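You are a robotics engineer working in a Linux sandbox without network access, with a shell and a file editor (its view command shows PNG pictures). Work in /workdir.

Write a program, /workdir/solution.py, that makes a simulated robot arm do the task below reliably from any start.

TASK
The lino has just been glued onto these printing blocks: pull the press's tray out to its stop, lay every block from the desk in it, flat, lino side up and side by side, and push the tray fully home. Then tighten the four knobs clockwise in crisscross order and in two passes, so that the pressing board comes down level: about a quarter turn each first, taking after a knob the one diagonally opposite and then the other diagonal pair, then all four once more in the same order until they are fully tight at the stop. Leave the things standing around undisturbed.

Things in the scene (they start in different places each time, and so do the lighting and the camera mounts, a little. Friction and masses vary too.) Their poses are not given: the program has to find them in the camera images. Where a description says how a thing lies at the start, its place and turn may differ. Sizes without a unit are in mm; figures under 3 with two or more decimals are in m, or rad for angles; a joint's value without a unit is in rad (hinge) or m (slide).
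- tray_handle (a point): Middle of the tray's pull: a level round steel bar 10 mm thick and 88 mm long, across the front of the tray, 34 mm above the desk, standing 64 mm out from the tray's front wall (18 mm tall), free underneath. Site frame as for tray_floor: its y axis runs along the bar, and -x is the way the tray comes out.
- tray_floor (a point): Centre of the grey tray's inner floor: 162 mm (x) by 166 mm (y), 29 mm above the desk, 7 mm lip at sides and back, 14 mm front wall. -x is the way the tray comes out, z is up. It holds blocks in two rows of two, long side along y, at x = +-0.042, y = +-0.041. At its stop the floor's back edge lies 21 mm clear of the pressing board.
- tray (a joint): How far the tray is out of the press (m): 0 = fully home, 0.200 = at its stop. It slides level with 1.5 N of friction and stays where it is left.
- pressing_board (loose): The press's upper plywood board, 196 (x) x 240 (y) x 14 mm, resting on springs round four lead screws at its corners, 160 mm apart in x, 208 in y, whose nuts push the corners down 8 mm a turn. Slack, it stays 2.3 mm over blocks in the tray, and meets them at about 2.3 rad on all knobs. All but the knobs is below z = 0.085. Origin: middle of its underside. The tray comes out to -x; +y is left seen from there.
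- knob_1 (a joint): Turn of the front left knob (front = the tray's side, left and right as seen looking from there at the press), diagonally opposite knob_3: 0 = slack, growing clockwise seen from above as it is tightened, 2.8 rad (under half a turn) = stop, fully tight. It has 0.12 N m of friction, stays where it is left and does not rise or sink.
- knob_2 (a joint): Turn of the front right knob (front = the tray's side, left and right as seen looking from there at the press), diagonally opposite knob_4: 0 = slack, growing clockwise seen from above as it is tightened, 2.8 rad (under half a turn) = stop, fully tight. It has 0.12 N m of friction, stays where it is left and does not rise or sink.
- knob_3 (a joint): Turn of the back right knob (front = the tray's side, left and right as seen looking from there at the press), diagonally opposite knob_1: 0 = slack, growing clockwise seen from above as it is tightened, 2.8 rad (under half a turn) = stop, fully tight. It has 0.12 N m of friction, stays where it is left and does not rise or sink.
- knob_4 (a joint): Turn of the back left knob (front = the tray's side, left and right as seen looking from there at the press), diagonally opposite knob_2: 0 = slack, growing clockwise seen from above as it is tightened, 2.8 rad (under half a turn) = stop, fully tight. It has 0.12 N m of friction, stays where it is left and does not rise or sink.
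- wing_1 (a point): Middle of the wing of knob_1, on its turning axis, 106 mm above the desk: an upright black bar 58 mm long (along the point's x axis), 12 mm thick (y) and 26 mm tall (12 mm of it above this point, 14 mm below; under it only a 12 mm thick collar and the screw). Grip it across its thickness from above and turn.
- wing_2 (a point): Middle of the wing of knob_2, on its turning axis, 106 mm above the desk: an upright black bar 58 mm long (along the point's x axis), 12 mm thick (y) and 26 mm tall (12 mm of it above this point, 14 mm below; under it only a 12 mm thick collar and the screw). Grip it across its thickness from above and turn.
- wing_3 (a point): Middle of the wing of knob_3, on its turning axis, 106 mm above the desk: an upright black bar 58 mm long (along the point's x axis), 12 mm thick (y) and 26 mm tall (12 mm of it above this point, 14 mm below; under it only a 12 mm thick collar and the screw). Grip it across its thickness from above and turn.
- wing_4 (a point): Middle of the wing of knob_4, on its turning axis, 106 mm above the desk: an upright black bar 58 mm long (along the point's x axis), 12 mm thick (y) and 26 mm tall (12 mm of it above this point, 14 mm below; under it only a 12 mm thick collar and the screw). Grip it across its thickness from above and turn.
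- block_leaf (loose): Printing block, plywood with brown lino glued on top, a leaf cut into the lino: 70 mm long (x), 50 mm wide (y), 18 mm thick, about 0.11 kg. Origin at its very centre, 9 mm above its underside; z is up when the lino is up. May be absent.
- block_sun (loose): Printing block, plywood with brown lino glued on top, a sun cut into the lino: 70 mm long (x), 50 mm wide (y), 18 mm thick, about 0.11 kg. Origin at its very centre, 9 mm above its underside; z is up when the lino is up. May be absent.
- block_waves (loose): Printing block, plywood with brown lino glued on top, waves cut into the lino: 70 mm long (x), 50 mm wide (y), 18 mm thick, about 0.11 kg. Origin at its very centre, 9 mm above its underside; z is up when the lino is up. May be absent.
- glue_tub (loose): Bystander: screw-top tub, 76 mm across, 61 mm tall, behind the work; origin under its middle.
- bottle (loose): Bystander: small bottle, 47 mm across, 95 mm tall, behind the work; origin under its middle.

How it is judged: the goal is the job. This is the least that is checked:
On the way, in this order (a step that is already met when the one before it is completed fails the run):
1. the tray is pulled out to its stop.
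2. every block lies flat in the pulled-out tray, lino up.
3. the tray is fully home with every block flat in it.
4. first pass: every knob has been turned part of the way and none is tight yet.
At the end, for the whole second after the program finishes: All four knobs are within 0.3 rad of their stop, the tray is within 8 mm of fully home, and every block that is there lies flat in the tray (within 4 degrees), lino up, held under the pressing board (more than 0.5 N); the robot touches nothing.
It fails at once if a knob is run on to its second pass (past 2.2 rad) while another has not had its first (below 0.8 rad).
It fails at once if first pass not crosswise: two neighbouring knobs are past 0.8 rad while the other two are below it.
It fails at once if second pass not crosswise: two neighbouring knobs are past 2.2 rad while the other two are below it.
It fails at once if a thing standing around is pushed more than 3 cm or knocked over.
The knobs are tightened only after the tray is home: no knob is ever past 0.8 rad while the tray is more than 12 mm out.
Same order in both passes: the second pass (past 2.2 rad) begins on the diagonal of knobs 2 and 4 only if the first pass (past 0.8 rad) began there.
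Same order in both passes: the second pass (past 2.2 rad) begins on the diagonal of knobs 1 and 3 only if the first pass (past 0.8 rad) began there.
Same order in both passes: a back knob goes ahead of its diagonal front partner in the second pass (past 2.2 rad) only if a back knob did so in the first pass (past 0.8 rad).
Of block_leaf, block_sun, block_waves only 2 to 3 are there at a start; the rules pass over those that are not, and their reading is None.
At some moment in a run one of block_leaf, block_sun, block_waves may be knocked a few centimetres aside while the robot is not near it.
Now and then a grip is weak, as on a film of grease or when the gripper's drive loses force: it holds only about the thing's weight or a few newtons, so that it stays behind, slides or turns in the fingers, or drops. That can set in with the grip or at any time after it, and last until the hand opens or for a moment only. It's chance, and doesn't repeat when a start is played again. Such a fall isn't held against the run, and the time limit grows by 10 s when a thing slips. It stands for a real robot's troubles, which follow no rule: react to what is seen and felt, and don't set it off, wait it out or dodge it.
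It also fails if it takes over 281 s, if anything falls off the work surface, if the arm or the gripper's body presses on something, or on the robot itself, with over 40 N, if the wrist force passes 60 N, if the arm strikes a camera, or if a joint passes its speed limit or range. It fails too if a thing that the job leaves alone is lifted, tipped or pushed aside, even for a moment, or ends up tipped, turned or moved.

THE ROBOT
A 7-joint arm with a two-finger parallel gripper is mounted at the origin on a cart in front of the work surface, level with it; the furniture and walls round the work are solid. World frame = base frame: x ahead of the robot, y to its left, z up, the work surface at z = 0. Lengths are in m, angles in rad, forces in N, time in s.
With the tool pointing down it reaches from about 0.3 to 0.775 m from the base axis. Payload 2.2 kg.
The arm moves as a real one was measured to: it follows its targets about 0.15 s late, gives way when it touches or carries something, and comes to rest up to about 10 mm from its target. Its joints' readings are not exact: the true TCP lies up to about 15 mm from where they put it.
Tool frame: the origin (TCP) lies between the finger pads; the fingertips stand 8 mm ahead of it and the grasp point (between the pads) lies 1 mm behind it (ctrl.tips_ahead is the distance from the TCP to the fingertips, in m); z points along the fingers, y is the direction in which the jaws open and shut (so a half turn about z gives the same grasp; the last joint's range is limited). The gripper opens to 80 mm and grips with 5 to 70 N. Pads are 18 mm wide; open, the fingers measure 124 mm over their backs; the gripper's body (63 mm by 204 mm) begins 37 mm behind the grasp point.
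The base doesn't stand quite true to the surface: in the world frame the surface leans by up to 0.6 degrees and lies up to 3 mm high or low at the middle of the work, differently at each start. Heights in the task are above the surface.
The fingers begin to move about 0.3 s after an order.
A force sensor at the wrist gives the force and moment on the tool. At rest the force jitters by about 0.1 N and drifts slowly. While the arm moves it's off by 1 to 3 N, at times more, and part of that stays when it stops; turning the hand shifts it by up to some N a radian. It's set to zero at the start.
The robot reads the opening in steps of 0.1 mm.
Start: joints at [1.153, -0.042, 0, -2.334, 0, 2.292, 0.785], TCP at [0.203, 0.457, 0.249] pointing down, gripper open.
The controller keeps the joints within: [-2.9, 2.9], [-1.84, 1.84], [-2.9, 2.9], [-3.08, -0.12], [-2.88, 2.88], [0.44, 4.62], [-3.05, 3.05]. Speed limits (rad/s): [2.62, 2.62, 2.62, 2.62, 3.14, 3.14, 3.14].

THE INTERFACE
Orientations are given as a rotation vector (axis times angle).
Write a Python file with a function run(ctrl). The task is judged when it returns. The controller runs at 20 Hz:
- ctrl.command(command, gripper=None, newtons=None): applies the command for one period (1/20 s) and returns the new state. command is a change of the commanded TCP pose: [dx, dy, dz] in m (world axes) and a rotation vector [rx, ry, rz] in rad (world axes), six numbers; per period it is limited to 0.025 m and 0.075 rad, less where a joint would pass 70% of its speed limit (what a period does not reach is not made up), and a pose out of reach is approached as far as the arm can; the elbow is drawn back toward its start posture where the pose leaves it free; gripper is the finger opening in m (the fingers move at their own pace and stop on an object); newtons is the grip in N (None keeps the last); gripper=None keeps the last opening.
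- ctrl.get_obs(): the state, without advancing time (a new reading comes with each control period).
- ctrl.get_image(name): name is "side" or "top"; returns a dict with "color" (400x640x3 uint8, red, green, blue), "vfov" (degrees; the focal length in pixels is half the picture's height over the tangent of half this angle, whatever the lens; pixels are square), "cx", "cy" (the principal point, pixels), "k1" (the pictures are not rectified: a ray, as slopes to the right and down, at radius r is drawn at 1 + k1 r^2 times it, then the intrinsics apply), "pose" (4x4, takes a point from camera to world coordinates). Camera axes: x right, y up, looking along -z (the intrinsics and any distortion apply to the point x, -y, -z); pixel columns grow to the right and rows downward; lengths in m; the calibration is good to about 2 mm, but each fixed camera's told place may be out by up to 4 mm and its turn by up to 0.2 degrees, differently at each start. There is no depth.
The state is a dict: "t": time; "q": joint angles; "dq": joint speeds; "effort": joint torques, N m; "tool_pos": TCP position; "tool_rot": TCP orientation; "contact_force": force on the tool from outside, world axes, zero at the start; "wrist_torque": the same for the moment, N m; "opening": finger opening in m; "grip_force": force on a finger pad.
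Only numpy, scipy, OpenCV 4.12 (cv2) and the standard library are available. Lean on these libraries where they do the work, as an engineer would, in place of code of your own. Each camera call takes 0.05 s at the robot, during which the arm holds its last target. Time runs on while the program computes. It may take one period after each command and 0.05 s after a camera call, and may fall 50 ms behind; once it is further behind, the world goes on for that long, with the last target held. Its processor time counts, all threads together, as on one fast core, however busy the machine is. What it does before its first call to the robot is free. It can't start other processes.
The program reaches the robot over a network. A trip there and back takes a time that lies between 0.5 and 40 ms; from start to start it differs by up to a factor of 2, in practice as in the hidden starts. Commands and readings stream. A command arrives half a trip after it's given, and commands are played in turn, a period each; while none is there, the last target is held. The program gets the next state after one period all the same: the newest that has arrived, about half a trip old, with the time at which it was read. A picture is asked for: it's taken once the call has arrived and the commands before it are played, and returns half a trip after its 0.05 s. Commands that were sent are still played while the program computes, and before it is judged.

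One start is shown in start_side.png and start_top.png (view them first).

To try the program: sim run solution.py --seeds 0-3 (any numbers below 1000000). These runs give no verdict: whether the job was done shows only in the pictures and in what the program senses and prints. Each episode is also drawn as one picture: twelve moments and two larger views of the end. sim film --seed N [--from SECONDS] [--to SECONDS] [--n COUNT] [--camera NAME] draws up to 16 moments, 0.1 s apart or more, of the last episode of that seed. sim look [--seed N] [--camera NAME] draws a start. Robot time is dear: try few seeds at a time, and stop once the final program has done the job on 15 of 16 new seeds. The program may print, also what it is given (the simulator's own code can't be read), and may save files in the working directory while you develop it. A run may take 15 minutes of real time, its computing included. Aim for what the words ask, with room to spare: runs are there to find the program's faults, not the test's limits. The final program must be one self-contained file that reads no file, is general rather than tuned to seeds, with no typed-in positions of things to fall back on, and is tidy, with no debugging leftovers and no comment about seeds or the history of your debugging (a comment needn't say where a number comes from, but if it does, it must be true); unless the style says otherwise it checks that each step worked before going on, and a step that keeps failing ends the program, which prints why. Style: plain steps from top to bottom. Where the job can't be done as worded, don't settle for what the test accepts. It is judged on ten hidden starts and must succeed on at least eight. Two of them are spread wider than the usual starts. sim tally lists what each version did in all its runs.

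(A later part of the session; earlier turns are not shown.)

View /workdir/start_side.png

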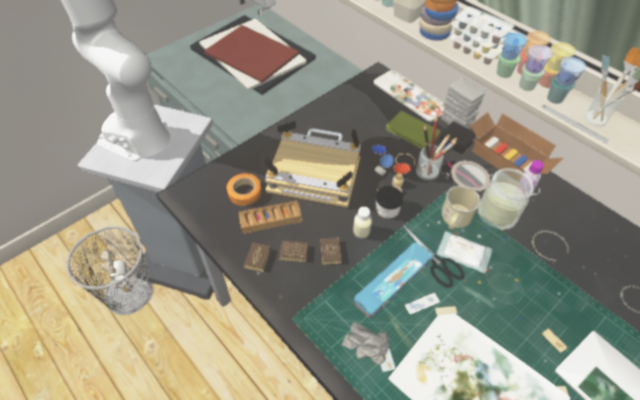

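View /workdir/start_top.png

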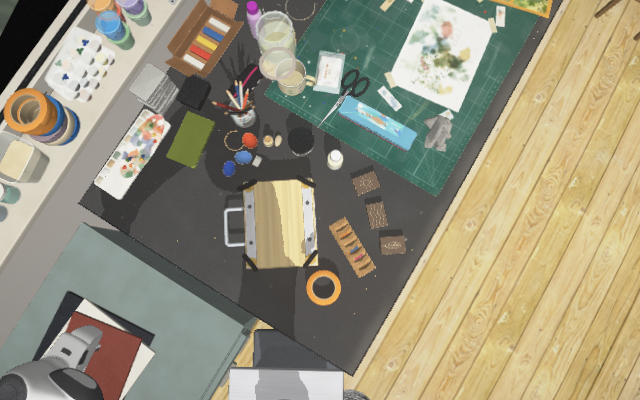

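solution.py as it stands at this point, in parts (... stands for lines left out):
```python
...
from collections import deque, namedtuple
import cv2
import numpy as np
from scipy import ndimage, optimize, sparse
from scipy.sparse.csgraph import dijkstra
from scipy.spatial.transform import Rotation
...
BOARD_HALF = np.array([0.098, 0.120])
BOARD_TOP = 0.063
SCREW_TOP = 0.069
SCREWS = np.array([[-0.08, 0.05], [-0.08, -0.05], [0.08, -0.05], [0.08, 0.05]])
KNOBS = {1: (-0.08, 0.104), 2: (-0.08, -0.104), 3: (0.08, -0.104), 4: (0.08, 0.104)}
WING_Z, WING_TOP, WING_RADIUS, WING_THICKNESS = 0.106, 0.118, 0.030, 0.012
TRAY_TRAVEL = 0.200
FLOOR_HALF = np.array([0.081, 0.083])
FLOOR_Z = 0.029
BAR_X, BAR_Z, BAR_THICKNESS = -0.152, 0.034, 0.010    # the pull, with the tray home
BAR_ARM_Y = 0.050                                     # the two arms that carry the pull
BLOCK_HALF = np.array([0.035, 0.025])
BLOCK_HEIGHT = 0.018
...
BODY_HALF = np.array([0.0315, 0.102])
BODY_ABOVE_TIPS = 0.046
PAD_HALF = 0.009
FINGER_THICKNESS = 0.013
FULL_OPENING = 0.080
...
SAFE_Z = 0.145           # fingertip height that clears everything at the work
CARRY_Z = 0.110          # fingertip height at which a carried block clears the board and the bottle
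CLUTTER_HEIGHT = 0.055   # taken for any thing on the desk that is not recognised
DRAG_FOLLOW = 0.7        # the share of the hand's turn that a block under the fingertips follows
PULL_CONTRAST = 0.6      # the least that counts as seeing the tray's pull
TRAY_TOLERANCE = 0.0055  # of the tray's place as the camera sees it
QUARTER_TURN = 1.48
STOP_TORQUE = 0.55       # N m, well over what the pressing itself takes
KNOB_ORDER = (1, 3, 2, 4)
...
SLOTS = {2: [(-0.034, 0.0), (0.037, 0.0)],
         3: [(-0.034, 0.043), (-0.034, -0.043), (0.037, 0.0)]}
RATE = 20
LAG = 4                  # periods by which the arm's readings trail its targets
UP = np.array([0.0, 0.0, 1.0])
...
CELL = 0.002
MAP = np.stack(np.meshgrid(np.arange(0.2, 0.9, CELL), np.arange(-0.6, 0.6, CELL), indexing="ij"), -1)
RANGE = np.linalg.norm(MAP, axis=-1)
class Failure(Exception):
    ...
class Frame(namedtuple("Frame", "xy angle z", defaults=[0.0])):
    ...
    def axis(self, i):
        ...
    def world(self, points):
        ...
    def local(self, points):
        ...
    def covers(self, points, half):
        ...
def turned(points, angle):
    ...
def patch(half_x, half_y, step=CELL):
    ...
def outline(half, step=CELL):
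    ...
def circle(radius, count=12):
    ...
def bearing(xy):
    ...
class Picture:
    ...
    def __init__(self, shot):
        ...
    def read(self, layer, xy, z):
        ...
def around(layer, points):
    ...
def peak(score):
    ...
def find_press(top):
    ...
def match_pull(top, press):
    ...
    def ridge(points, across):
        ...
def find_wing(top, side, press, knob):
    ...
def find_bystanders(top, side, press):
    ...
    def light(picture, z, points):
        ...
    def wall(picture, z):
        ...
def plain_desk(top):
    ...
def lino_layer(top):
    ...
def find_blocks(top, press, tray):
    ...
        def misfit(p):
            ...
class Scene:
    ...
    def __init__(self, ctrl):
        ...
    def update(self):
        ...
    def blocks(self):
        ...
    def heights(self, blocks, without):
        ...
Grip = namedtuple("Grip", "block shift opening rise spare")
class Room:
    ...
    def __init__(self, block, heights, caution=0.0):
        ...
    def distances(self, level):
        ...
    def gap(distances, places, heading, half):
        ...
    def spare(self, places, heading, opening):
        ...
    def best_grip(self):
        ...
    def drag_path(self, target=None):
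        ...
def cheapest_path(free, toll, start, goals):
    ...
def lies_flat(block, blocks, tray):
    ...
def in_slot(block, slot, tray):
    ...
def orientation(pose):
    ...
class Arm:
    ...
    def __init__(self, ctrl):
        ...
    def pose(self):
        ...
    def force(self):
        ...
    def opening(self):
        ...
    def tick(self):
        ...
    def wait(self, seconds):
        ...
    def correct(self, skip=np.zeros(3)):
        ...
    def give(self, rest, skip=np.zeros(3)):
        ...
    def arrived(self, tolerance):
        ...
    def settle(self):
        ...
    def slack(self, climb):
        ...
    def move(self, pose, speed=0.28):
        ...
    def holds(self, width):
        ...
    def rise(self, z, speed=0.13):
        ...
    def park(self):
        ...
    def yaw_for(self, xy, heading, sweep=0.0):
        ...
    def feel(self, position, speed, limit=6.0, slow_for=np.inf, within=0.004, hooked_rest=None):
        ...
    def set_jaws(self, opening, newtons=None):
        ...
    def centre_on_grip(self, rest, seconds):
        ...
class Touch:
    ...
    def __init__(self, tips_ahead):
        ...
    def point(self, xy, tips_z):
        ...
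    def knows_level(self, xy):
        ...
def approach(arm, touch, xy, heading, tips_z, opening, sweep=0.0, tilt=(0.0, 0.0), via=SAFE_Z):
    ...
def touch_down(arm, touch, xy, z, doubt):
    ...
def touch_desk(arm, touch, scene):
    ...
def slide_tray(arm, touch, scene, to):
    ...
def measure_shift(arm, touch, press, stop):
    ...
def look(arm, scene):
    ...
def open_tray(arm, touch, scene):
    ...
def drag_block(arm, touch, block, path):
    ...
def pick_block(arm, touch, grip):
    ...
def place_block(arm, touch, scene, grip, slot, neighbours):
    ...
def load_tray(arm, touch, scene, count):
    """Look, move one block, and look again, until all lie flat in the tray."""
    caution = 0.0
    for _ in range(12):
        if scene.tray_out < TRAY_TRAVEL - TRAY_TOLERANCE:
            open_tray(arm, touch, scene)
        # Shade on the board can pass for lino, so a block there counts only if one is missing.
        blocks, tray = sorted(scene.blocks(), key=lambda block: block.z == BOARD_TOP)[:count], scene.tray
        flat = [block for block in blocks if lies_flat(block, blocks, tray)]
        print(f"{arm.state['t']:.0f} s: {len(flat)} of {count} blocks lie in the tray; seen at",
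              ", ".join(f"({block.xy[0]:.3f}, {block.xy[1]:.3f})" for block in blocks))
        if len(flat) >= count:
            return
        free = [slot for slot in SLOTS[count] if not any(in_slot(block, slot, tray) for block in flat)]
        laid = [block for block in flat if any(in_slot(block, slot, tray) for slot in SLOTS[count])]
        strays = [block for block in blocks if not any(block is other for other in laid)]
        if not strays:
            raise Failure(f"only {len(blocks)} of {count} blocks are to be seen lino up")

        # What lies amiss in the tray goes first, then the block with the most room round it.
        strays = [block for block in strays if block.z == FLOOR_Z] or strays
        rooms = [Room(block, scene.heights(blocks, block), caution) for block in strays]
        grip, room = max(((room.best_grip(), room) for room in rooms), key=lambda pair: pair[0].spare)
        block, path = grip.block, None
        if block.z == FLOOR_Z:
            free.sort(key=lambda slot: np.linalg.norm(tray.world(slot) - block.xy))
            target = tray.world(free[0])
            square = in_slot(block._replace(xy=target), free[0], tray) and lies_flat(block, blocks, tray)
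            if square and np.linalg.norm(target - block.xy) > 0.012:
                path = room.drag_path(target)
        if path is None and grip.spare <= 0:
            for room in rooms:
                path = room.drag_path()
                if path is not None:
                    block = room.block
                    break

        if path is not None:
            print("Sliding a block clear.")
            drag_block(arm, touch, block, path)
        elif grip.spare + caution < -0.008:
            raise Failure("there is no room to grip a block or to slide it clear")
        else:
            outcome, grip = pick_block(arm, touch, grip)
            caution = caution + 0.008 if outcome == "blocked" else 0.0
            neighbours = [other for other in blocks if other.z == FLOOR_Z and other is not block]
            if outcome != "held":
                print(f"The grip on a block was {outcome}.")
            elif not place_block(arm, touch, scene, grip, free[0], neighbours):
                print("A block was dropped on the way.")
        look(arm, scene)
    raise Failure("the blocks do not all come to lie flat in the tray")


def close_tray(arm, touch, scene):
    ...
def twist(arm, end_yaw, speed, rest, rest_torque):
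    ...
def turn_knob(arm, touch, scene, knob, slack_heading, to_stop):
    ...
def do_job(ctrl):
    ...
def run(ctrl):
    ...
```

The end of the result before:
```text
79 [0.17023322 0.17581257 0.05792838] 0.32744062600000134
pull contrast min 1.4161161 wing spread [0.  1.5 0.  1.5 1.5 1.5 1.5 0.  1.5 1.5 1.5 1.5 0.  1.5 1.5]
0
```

```bash
cd /workdir; cat > fin.sh <<'E'
for s in "$@"; do sim run solution.py --seeds $s > data/fin_$s.txt 2>&1 & done; wait
for s in "$@"; do sed 's/(forces.*limit)//; s/ blocks lie in the tray; seen at//' data/fin_$s.txt | grep -vE '1 run|printed' | awk '/Knob . is/{k=k" "$2":"$6; next} /Done|Stopped/{print "    knobs"k} {print}'; done
E
bash fin.sh 200 201 202 203; bash fin.sh 204 205 206 207
```

```text
seed 200: ran (144.29 s, 2.48 s of it while the program computed)
  peaks : {'wrist_N': 17.89, 'joint_speed': 0.42}
    22 s: 0 of 2 (0.652, -0.257), (0.570, -0.335)
    43 s: 1 of 2 (0.587, 0.272), (0.570, -0.335)
    60 s: 2 of 2 (0.582, 0.201), (0.587, 0.272)
    knobs 1:1.46 3:1.45 2:1.46 4:1.44 1:2.71 3:2.71 2:2.72 4:2.81
    Done: 2 blocks are in the press and all four knobs are at their stops.
seed 200 drawn, picture: /workdir/pics/film_95_200.png
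seed 201: ran (144.17 s, 2.42 s of it while the program computed)
  peaks : {'wrist_N': 12.79, 'joint_speed': 0.54}
    22 s: 0 of 2 (0.471, -0.310), (0.592, -0.321)
    43 s: 1 of 2 (0.471, -0.310), (0.577, 0.272)
    61 s: 2 of 2 (0.580, 0.201), (0.577, 0.272)
    knobs 1:1.43 3:1.45 2:1.46 4:1.44 1:2.52 3:2.61 2:2.67 4:2.73
    Done: 2 blocks are in the press and all four knobs are at their stops.
seed 201 drawn, picture: /workdir/pics/film_94_201.png
seed 202: ran (157.91 s, 3.08 s of it while the program computed)
  peaks : {'wrist_N': 14.5, 'joint_speed': 0.49}
    22 s: 0 of 2 (0.564, -0.263), (0.666, -0.255)
    42 s: 1 of 2 (0.550, 0.267), (0.554, -0.219)
    Sliding a block clear.
    57 s: 1 of 2 (0.550, 0.267), (0.603, -0.288)
    75 s: 2 of 2 (0.554, 0.195), (0.550, 0.267)
    knobs 1:1.44 3:1.45 2:1.46 4:1.43 1:2.47 3:2.51 2:2.72 4:2.65
    Done: 2 blocks are in the press and all four knobs are at their stops.
seed 202 drawn, picture: /workdir/pics/film_96_202.png
seed 203: ran (207.5 s, 5.33 s of it while the program computed)
  peaks : {'wrist_N': 13.77, 'joint_speed': 0.51}
    22 s: 0 of 3 (0.564, -0.314), (0.647, -0.158), (0.412, -0.304)
    47 s: 1 of 3 (0.647, -0.158), (0.634, 0.265), (0.412, -0.304)
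    67 s: 2 of 3 (0.634, 0.265), (0.647, -0.158), (0.550, 0.271)
    Sliding a block clear.
    80 s: 2 of 3 (0.634, 0.265), (0.550, 0.271), (0.649, -0.195)
    A block was dropped on the way.
    93 s: 2 of 3 (0.634, 0.265), (0.550, 0.271), (0.641, -0.173)
    Sliding a block clear.
    106 s: 2 of 3 (0.634, 0.265), (0.550, 0.271), (0.658, -0.195)
    123 s: 3 of 3 (0.586, 0.198), (0.634, 0.265), (0.550, 0.271)
    knobs 1:1.43 3:1.45 2:1.46 4:1.43 1:2.59 3:2.75 2:2.78 4:2.55
    Done: 3 blocks are in the press and all four knobs are at their stops.
seed 203 drawn, picture: /workdir/pics/film_93_203.png
seed 204: ran (167.62 s, 3.82 s of it while the program computed)
  peaks : {'wrist_N': 16.28, 'joint_speed': 0.48}
    22 s: 0 of 2 (0.614, -0.216), (0.594, -0.344)
    The grip on a block was blocked.
    34 s: 0 of 2 (0.614, -0.216), (0.640, -0.383)
    55 s: 1 of 2 (0.545, 0.272), (0.613, -0.216)
    Sliding a block clear.
    68 s: 1 of 2 (0.609, -0.224), (0.545, 0.272)
    85 s: 2 of 2 (0.556, 0.202), (0.545, 0.272)
    knobs 1:1.46 3:1.45 2:1.46 4:1.43 1:2.69 3:2.51 2:2.73 4:2.70
    Done: 2 blocks are in the press and all four knobs are at their stops.
seed 204 drawn, picture: /workdir/pics/film_98_204.png
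seed 205: ran (156.16 s, 3.17 s of it while the program computed)
  peaks : {'wrist_N': 17.75, 'joint_speed': 0.49}
    22 s: 0 of 2 (0.655, -0.189), (0.627, -0.360)
    43 s: 1 of 2 (0.595, 0.258), (0.655, -0.189)
    Sliding a block clear.
    57 s: 1 of 2 (0.595, 0.258), (0.640, -0.214)
    74 s: 2 of 2 (0.593, 0.187), (0.595, 0.258)
    knobs 1:1.46 3:1.45 2:1.46 4:1.44 1:2.46 3:2.58 2:2.53 4:2.65
    Done: 2 blocks are in the press and all four knobs are at their stops.
seed 205 drawn, picture: /workdir/pics/film_100_205.png
seed 206: ran (180.32 s, 3.98 s of it while the program computed)
  peaks : {'wrist_N': 18.79, 'joint_speed': 0.52}
    23 s: 0 of 3 (0.639, -0.310), (0.611, -0.181), (0.480, -0.297)
    46 s: 1 of 3 (0.630, 0.259), (0.611, -0.181), (0.479, -0.297)
    66 s: 2 of 3 (0.630, 0.260), (0.546, 0.263), (0.566, -0.204)
    Sliding a block clear.
    81 s: 2 of 3 (0.646, -0.211), (0.630, 0.259), (0.546, 0.262)
    98 s: 3 of 3 (0.580, 0.191), (0.630, 0.259), (0.546, 0.263)
    knobs 1:1.43 3:1.45 2:1.46 4:1.44 1:2.57 3:2.46 2:2.58 4:2.48
    Done: 3 blocks are in the press and all four knobs are at their stops.
seed 206 drawn, picture: /workdir/pics/film_99_206.png
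seed 207: ran (166.92 s, 3.53 s of it while the program computed)
  peaks : {'wrist_N': 16.93, 'joint_speed': 0.5}
    22 s: 0 of 2 (0.665, -0.269), (0.574, -0.240)
    42 s: 1 of 2 (0.574, -0.240), (0.548, 0.267)
    Sliding a block clear.
    56 s: 1 of 2 (0.614, -0.278), (0.517, 0.219)
    Sliding a block clear.
    67 s: 1 of 2 (0.614, -0.278), (0.548, 0.197)
    84 s: 2 of 2 (0.548, 0.197), (0.553, 0.265)
    knobs 1:1.44 3:1.45 2:1.46 4:1.43 1:2.50 3:2.58 2:2.67 4:2.60
    Done: 2 blocks are in the press and all four knobs are at their stops.
seed 207 drawn, picture: /workdir/pics/film_97_207.png
```

```bash
cd /workdir; bash fin.sh 208 209 210 211; bash fin.sh 212 213 214 215; python3 -c "
import cv2,glob,numpy as np
T=[]
for s in range(200,216):
    im=cv2.imread(glob.glob(f'pics/film_*_{s}.png')[0])[800:1040,150:450]; im=cv2.resize(im,None,fx=1.4,fy=1.4,interpolation=cv2.INTER_CUBIC); cv2.putText(im,str(s),(5,25),0,.8,(0,255,255),2); T.append(im)
cv2.imwrite('a.png',np.vstack([np.hstack(T[i:i+4]) for i in range(0,16,4)]))"
```

View /workdir/a.png

```text
seed 208: ran (177.77 s, 4.23 s of it while the program computed)
  peaks : {'wrist_N': 13.71, 'joint_speed': 0.45}
    22 s: 0 of 3 (0.614, -0.225), (0.495, -0.311), (0.630, -0.333)
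    45 s: 1 of 3 (0.582, 0.270), (0.494, -0.311), (0.576, -0.385)
    63 s: 2 of 3 (0.500, 0.263), (0.582, 0.270), (0.495, -0.311)
    Sliding a block clear.
    76 s: 2 of 3 (0.526, -0.333), (0.582, 0.270), (0.500, 0.263)
    94 s: 3 of 3 (0.544, 0.195), (0.500, 0.263), (0.582, 0.270)
    knobs 1:1.44 3:1.45 2:1.46 4:1.44 1:2.49 3:2.61 2:2.68 4:2.65
    Done: 3 blocks are in the press and all four knobs are at their stops.
seed 208 drawn, picture: /workdir/pics/film_103_208.png
seed 209: ran (204.08 s, 5.4 s of it while the program computed)
  peaks : {'wrist_N': 15.71, 'joint_speed': 0.48}
    22 s: 0 of 3 (0.589, -0.236), (0.677, -0.191), (0.603, -0.351)
    46 s: 1 of 3 (0.602, 0.267), (0.588, -0.236), (0.677, -0.191)
    66 s: 2 of 3 (0.602, 0.267), (0.517, 0.261), (0.677, -0.191)
    Sliding a block clear.
    80 s: 2 of 3 (0.602, 0.267), (0.517, 0.261), (0.629, -0.206)
    The grip on a block was lost.
    92 s: 2 of 3 (0.601, 0.267), (0.517, 0.261), (0.636, -0.204)
    Sliding a block clear.
    104 s: 2 of 3 (0.601, 0.267), (0.633, -0.212), (0.517, 0.261)
    122 s: 3 of 3 (0.564, 0.194), (0.602, 0.267), (0.517, 0.261)
    knobs 1:1.46 3:1.44 2:1.46 4:1.44 1:2.71 3:2.51 2:2.60 4:2.74
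    Done: 3 blocks are in the press and all four knobs are at their stops.
seed 209 drawn, picture: /workdir/pics/film_101_209.png
seed 210: ran (195.35 s, 5.32 s of it while the program computed)
  peaks : {'wrist_N': 17.93, 'joint_speed': 0.49}
    22 s: 0 of 3 (0.479, -0.323), (0.686, -0.192), (0.583, -0.242)
    45 s: 1 of 3 (0.608, 0.269), (0.479, -0.323), (0.597, -0.182)
    Sliding a block clear.
    60 s: 1 of 3 (0.608, 0.269), (0.597, -0.181), (0.527, -0.346)
    80 s: 2 of 3 (0.608, 0.270), (0.596, -0.182), (0.525, 0.267)
    Sliding a block clear.
    95 s: 2 of 3 (0.608, 0.270), (0.652, -0.187), (0.525, 0.267)
    112 s: 3 of 3 (0.564, 0.198), (0.608, 0.269), (0.525, 0.267)
    knobs 1:1.43 3:1.45 2:1.46 4:1.43 1:2.59 3:2.47 2:2.74 4:2.51
    Done: 3 blocks are in the press and all four knobs are at their stops.
seed 210 drawn, picture: /workdir/pics/film_102_210.png
seed 211: ran (176.17 s, 4.08 s of it while the program computed)
  peaks : {'wrist_N': 17.29, 'joint_speed': 0.47}
    22 s: 0 of 3 (0.595, -0.303), (0.487, -0.309), (0.578, -0.387)
    45 s: 1 of 3 (0.595, -0.304), (0.591, 0.284), (0.578, -0.386)
    Sliding a block clear.
    56 s: 1 of 3 (0.595, -0.303), (0.597, 0.270), (0.578, -0.386)
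    76 s: 2 of 3 (0.595, -0.303), (0.514, 0.261), (0.597, 0.271)
    93 s: 3 of 3 (0.558, 0.192), (0.514, 0.261), (0.597, 0.270)
    knobs 1:1.46 3:1.46 2:1.43 4:1.44 1:2.61 3:2.75 2:2.60 4:2.61
    Done: 3 blocks are in the press and all four knobs are at their stops.
seed 211 drawn, picture: /workdir/pics/film_104_211.png
seed 212: ran (142.76 s, 2.49 s of it while the program computed)
  peaks : {'wrist_N': 18.94, 'joint_speed': 0.43}
    22 s: 0 of 2 (0.657, -0.256), (0.463, -0.312)
    42 s: 1 of 2 (0.555, 0.265), (0.463, -0.312)
    60 s: 2 of 2 (0.555, 0.195), (0.555, 0.266)
    knobs 1:1.46 3:1.44 2:1.46 4:1.43 1:2.55 3:2.58 2:2.53 4:2.57
    Done: 2 blocks are in the press and all four knobs are at their stops.
seed 212 drawn, picture: /workdir/pics/film_107_212.png
seed 213: ran (144.04 s, 2.45 s of it while the program computed)
  peaks : {'wrist_N': 15.02, 'joint_speed': 0.45}
    22 s: 0 of 2 (0.630, -0.278), (0.514, -0.311)
    43 s: 1 of 2 (0.580, 0.279), (0.630, -0.278)
    60 s: 2 of 2 (0.573, 0.208), (0.580, 0.279)
    knobs 1:1.43 3:1.45 2:1.46 4:1.44 1:2.78 3:2.49 2:2.50 4:2.70
    Done: 2 blocks are in the press and all four knobs are at their stops.
seed 213 drawn, picture: /workdir/pics/film_105_213.png
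seed 214: ran (158.81 s, 2.99 s of it while the program computed)
  peaks : {'wrist_N': 14.7, 'joint_speed': 0.45}
    22 s: 0 of 2 (0.604, -0.228), (0.585, -0.347)
    43 s: 1 of 2 (0.572, 0.270), (0.603, -0.228)
    Sliding a block clear.
    57 s: 1 of 2 (0.572, 0.269), (0.643, -0.267)
    74 s: 2 of 2 (0.568, 0.199), (0.572, 0.270)
    knobs 1:1.43 3:1.45 2:1.46 4:1.44 1:2.76 3:2.51 2:2.83 4:2.81
    Done: 2 blocks are in the press and all four knobs are at their stops.
seed 214 drawn, picture: /workdir/pics/film_106_214.png
seed 215: ran (197.63 s, 4.4 s of it while the program computed)
  peaks : {'wrist_N': 11.88, 'joint_speed': 0.47}
    22 s: 0 of 2 (0.678, -0.181), (0.606, -0.291)
    42 s: 1 of 2 (0.558, 0.252), (0.678, -0.180)
    Sliding a block clear.
    56 s: 1 of 2 (0.570, 0.197), (0.652, -0.205)
    Sliding a block clear.
    81 s: 1 of 2 (0.573, 0.191), (0.652, -0.205)
    96 s: 1 of 2 (0.568, 0.182), (0.652, -0.205)
    114 s: 2 of 2 (0.568, 0.182), (0.563, 0.252)
    knobs 1:1.46 3:1.46 2:1.44 4:1.44 1:2.71 3:2.73 2:2.70 4:2.69
    Done: 2 blocks are in the press and all four knobs are at their stops.
seed 215 drawn, picture: /workdir/pics/film_108_215.png
```

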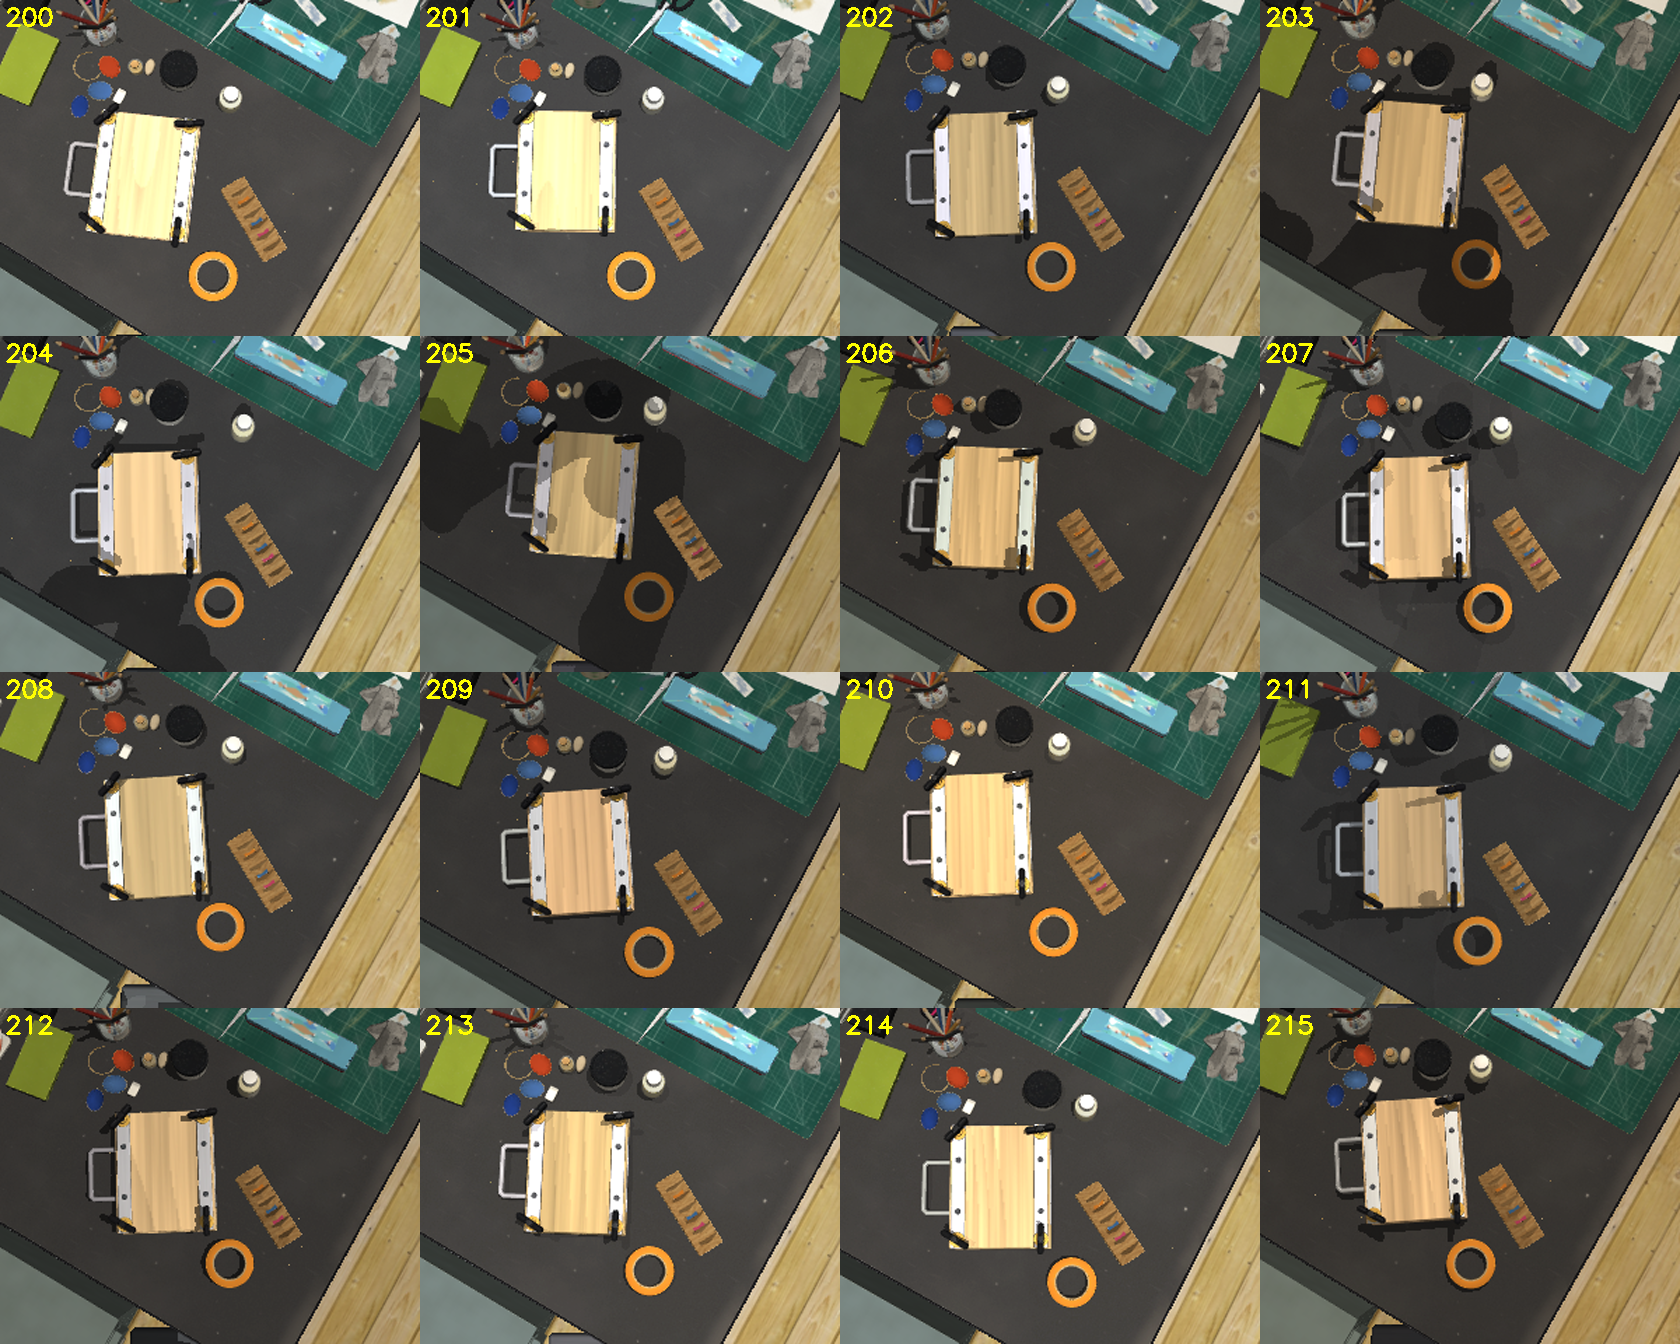

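```bash
cd /workdir; sim film --seed 215 --from 56 --to 82 --n 16 --camera top; python3 -c "
import cv2,glob,numpy as np
T=[]
for s in range(200,216):
    im=cv2.imread(glob.glob(f'pics/film_*_{s}.png')[0]); a=im[0:225,0:300]; b=im[450:675,900:1200]
    d=cv2.resize(np.clip(cv2.absdiff(a,b).astype(int)*3+a//4,0,255).astype(np.uint8)[60:180,80:230],None,fx=2.6,fy=2.6); cv2.putText(d,str(s),(5,25),0,.8,(0,255,255),2); T.append(d)
cv2.imwrite('a.png',np.vstack([np.hstack(T[i:i+4]) for i in range(0,16,4)]))"; sim tally | tail -8; ls -t pics | head -1
```

View /workdir/a.png

```text
picture: /workdir/pics/part_1_215.png
version 9, dev.py: 4 runs, on seeds 1,35,49,60; peak wrist force 18 N, highest fall 0 mm, largest shift of a thing to be left alone 0 mm
version 10, dev.py: 12 runs, on seeds 8,18,35,60,100-107; peak wrist force 18 N, highest fall 0 mm, largest shift of a thing to be left alone 0 mm
version 11, dev_106.py: 1 runs, on seeds 106; peak wrist force 11 N, highest fall 18 mm, largest shift of a thing to be left alone 0 mm
version 12, dev_104.py: 1 runs, on seeds 104; peak wrist force 11 N, highest fall 54 mm, largest shift of a thing to be left alone 0 mm
version 13, dev_105.py: 1 runs, on seeds 105; peak wrist force 12 N, highest fall 54 mm, largest shift of a thing to be left alone 0 mm
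version 14, dev_101.py: 1 runs, on seeds 101; peak wrist force 18 N, highest fall 38 mm, largest shift of a thing to be left alone 0 mm
version 15, dev_104.py: 1 runs, on seeds 104; peak wrist force 16 N, highest fall 46 mm, largest shift of a thing to be left alone 0 mm
version 16, solution.py as it stands: 16 runs, on seeds 200-215; peak wrist force 19 N, highest fall 68 mm, largest shift of a thing to be left alone 0 mm
part_1_215.png
```

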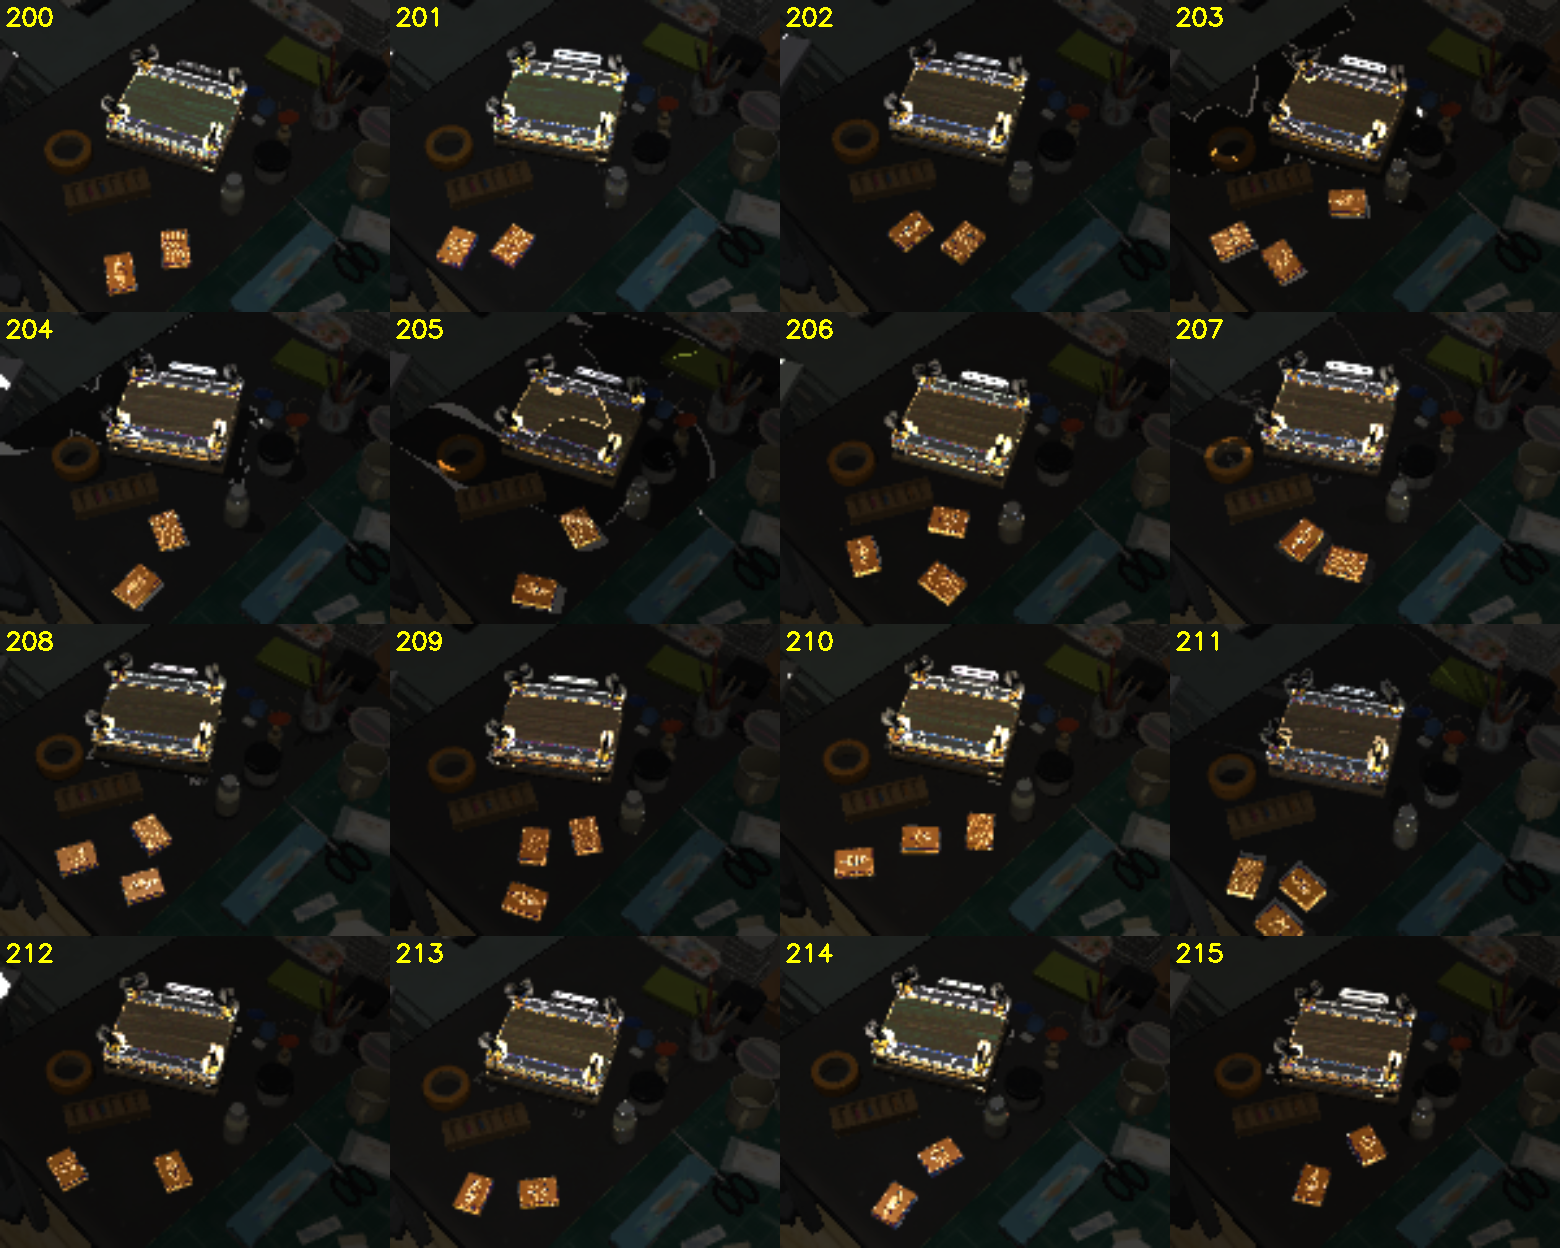

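View /workdir/pics/part_1_215.png

```bash
cd /workdir; mkdir -p dev_files; mv t*.py ex?.py p1.py ed.py dev.py cap.py geo.py sh.py show.py *.sh a.png b.png l.png m?.png top.png side.png data dev_files/; rm -rf __pycache__; ls; grep -nE 'open\(|seed|pickle' solution.py; sim tally | tail -1
```

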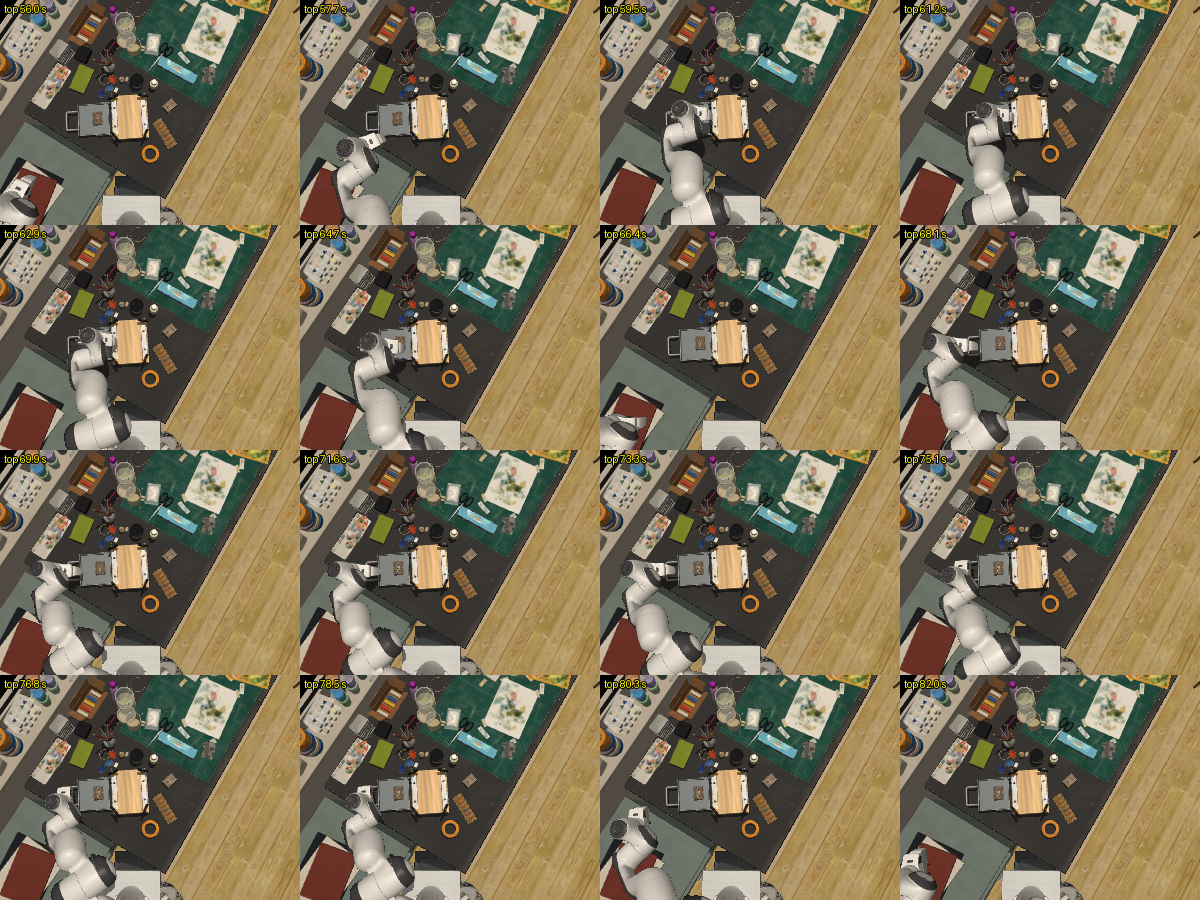

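```text
dev_files
pics
solution.py
start_side.png
start_top.png
version 16, solution.py as it stands: 16 runs, on seeds 200-215; peak wrist force 19 N, highest fall 68 mm, largest shift of a thing to be left alone 0 mm
```

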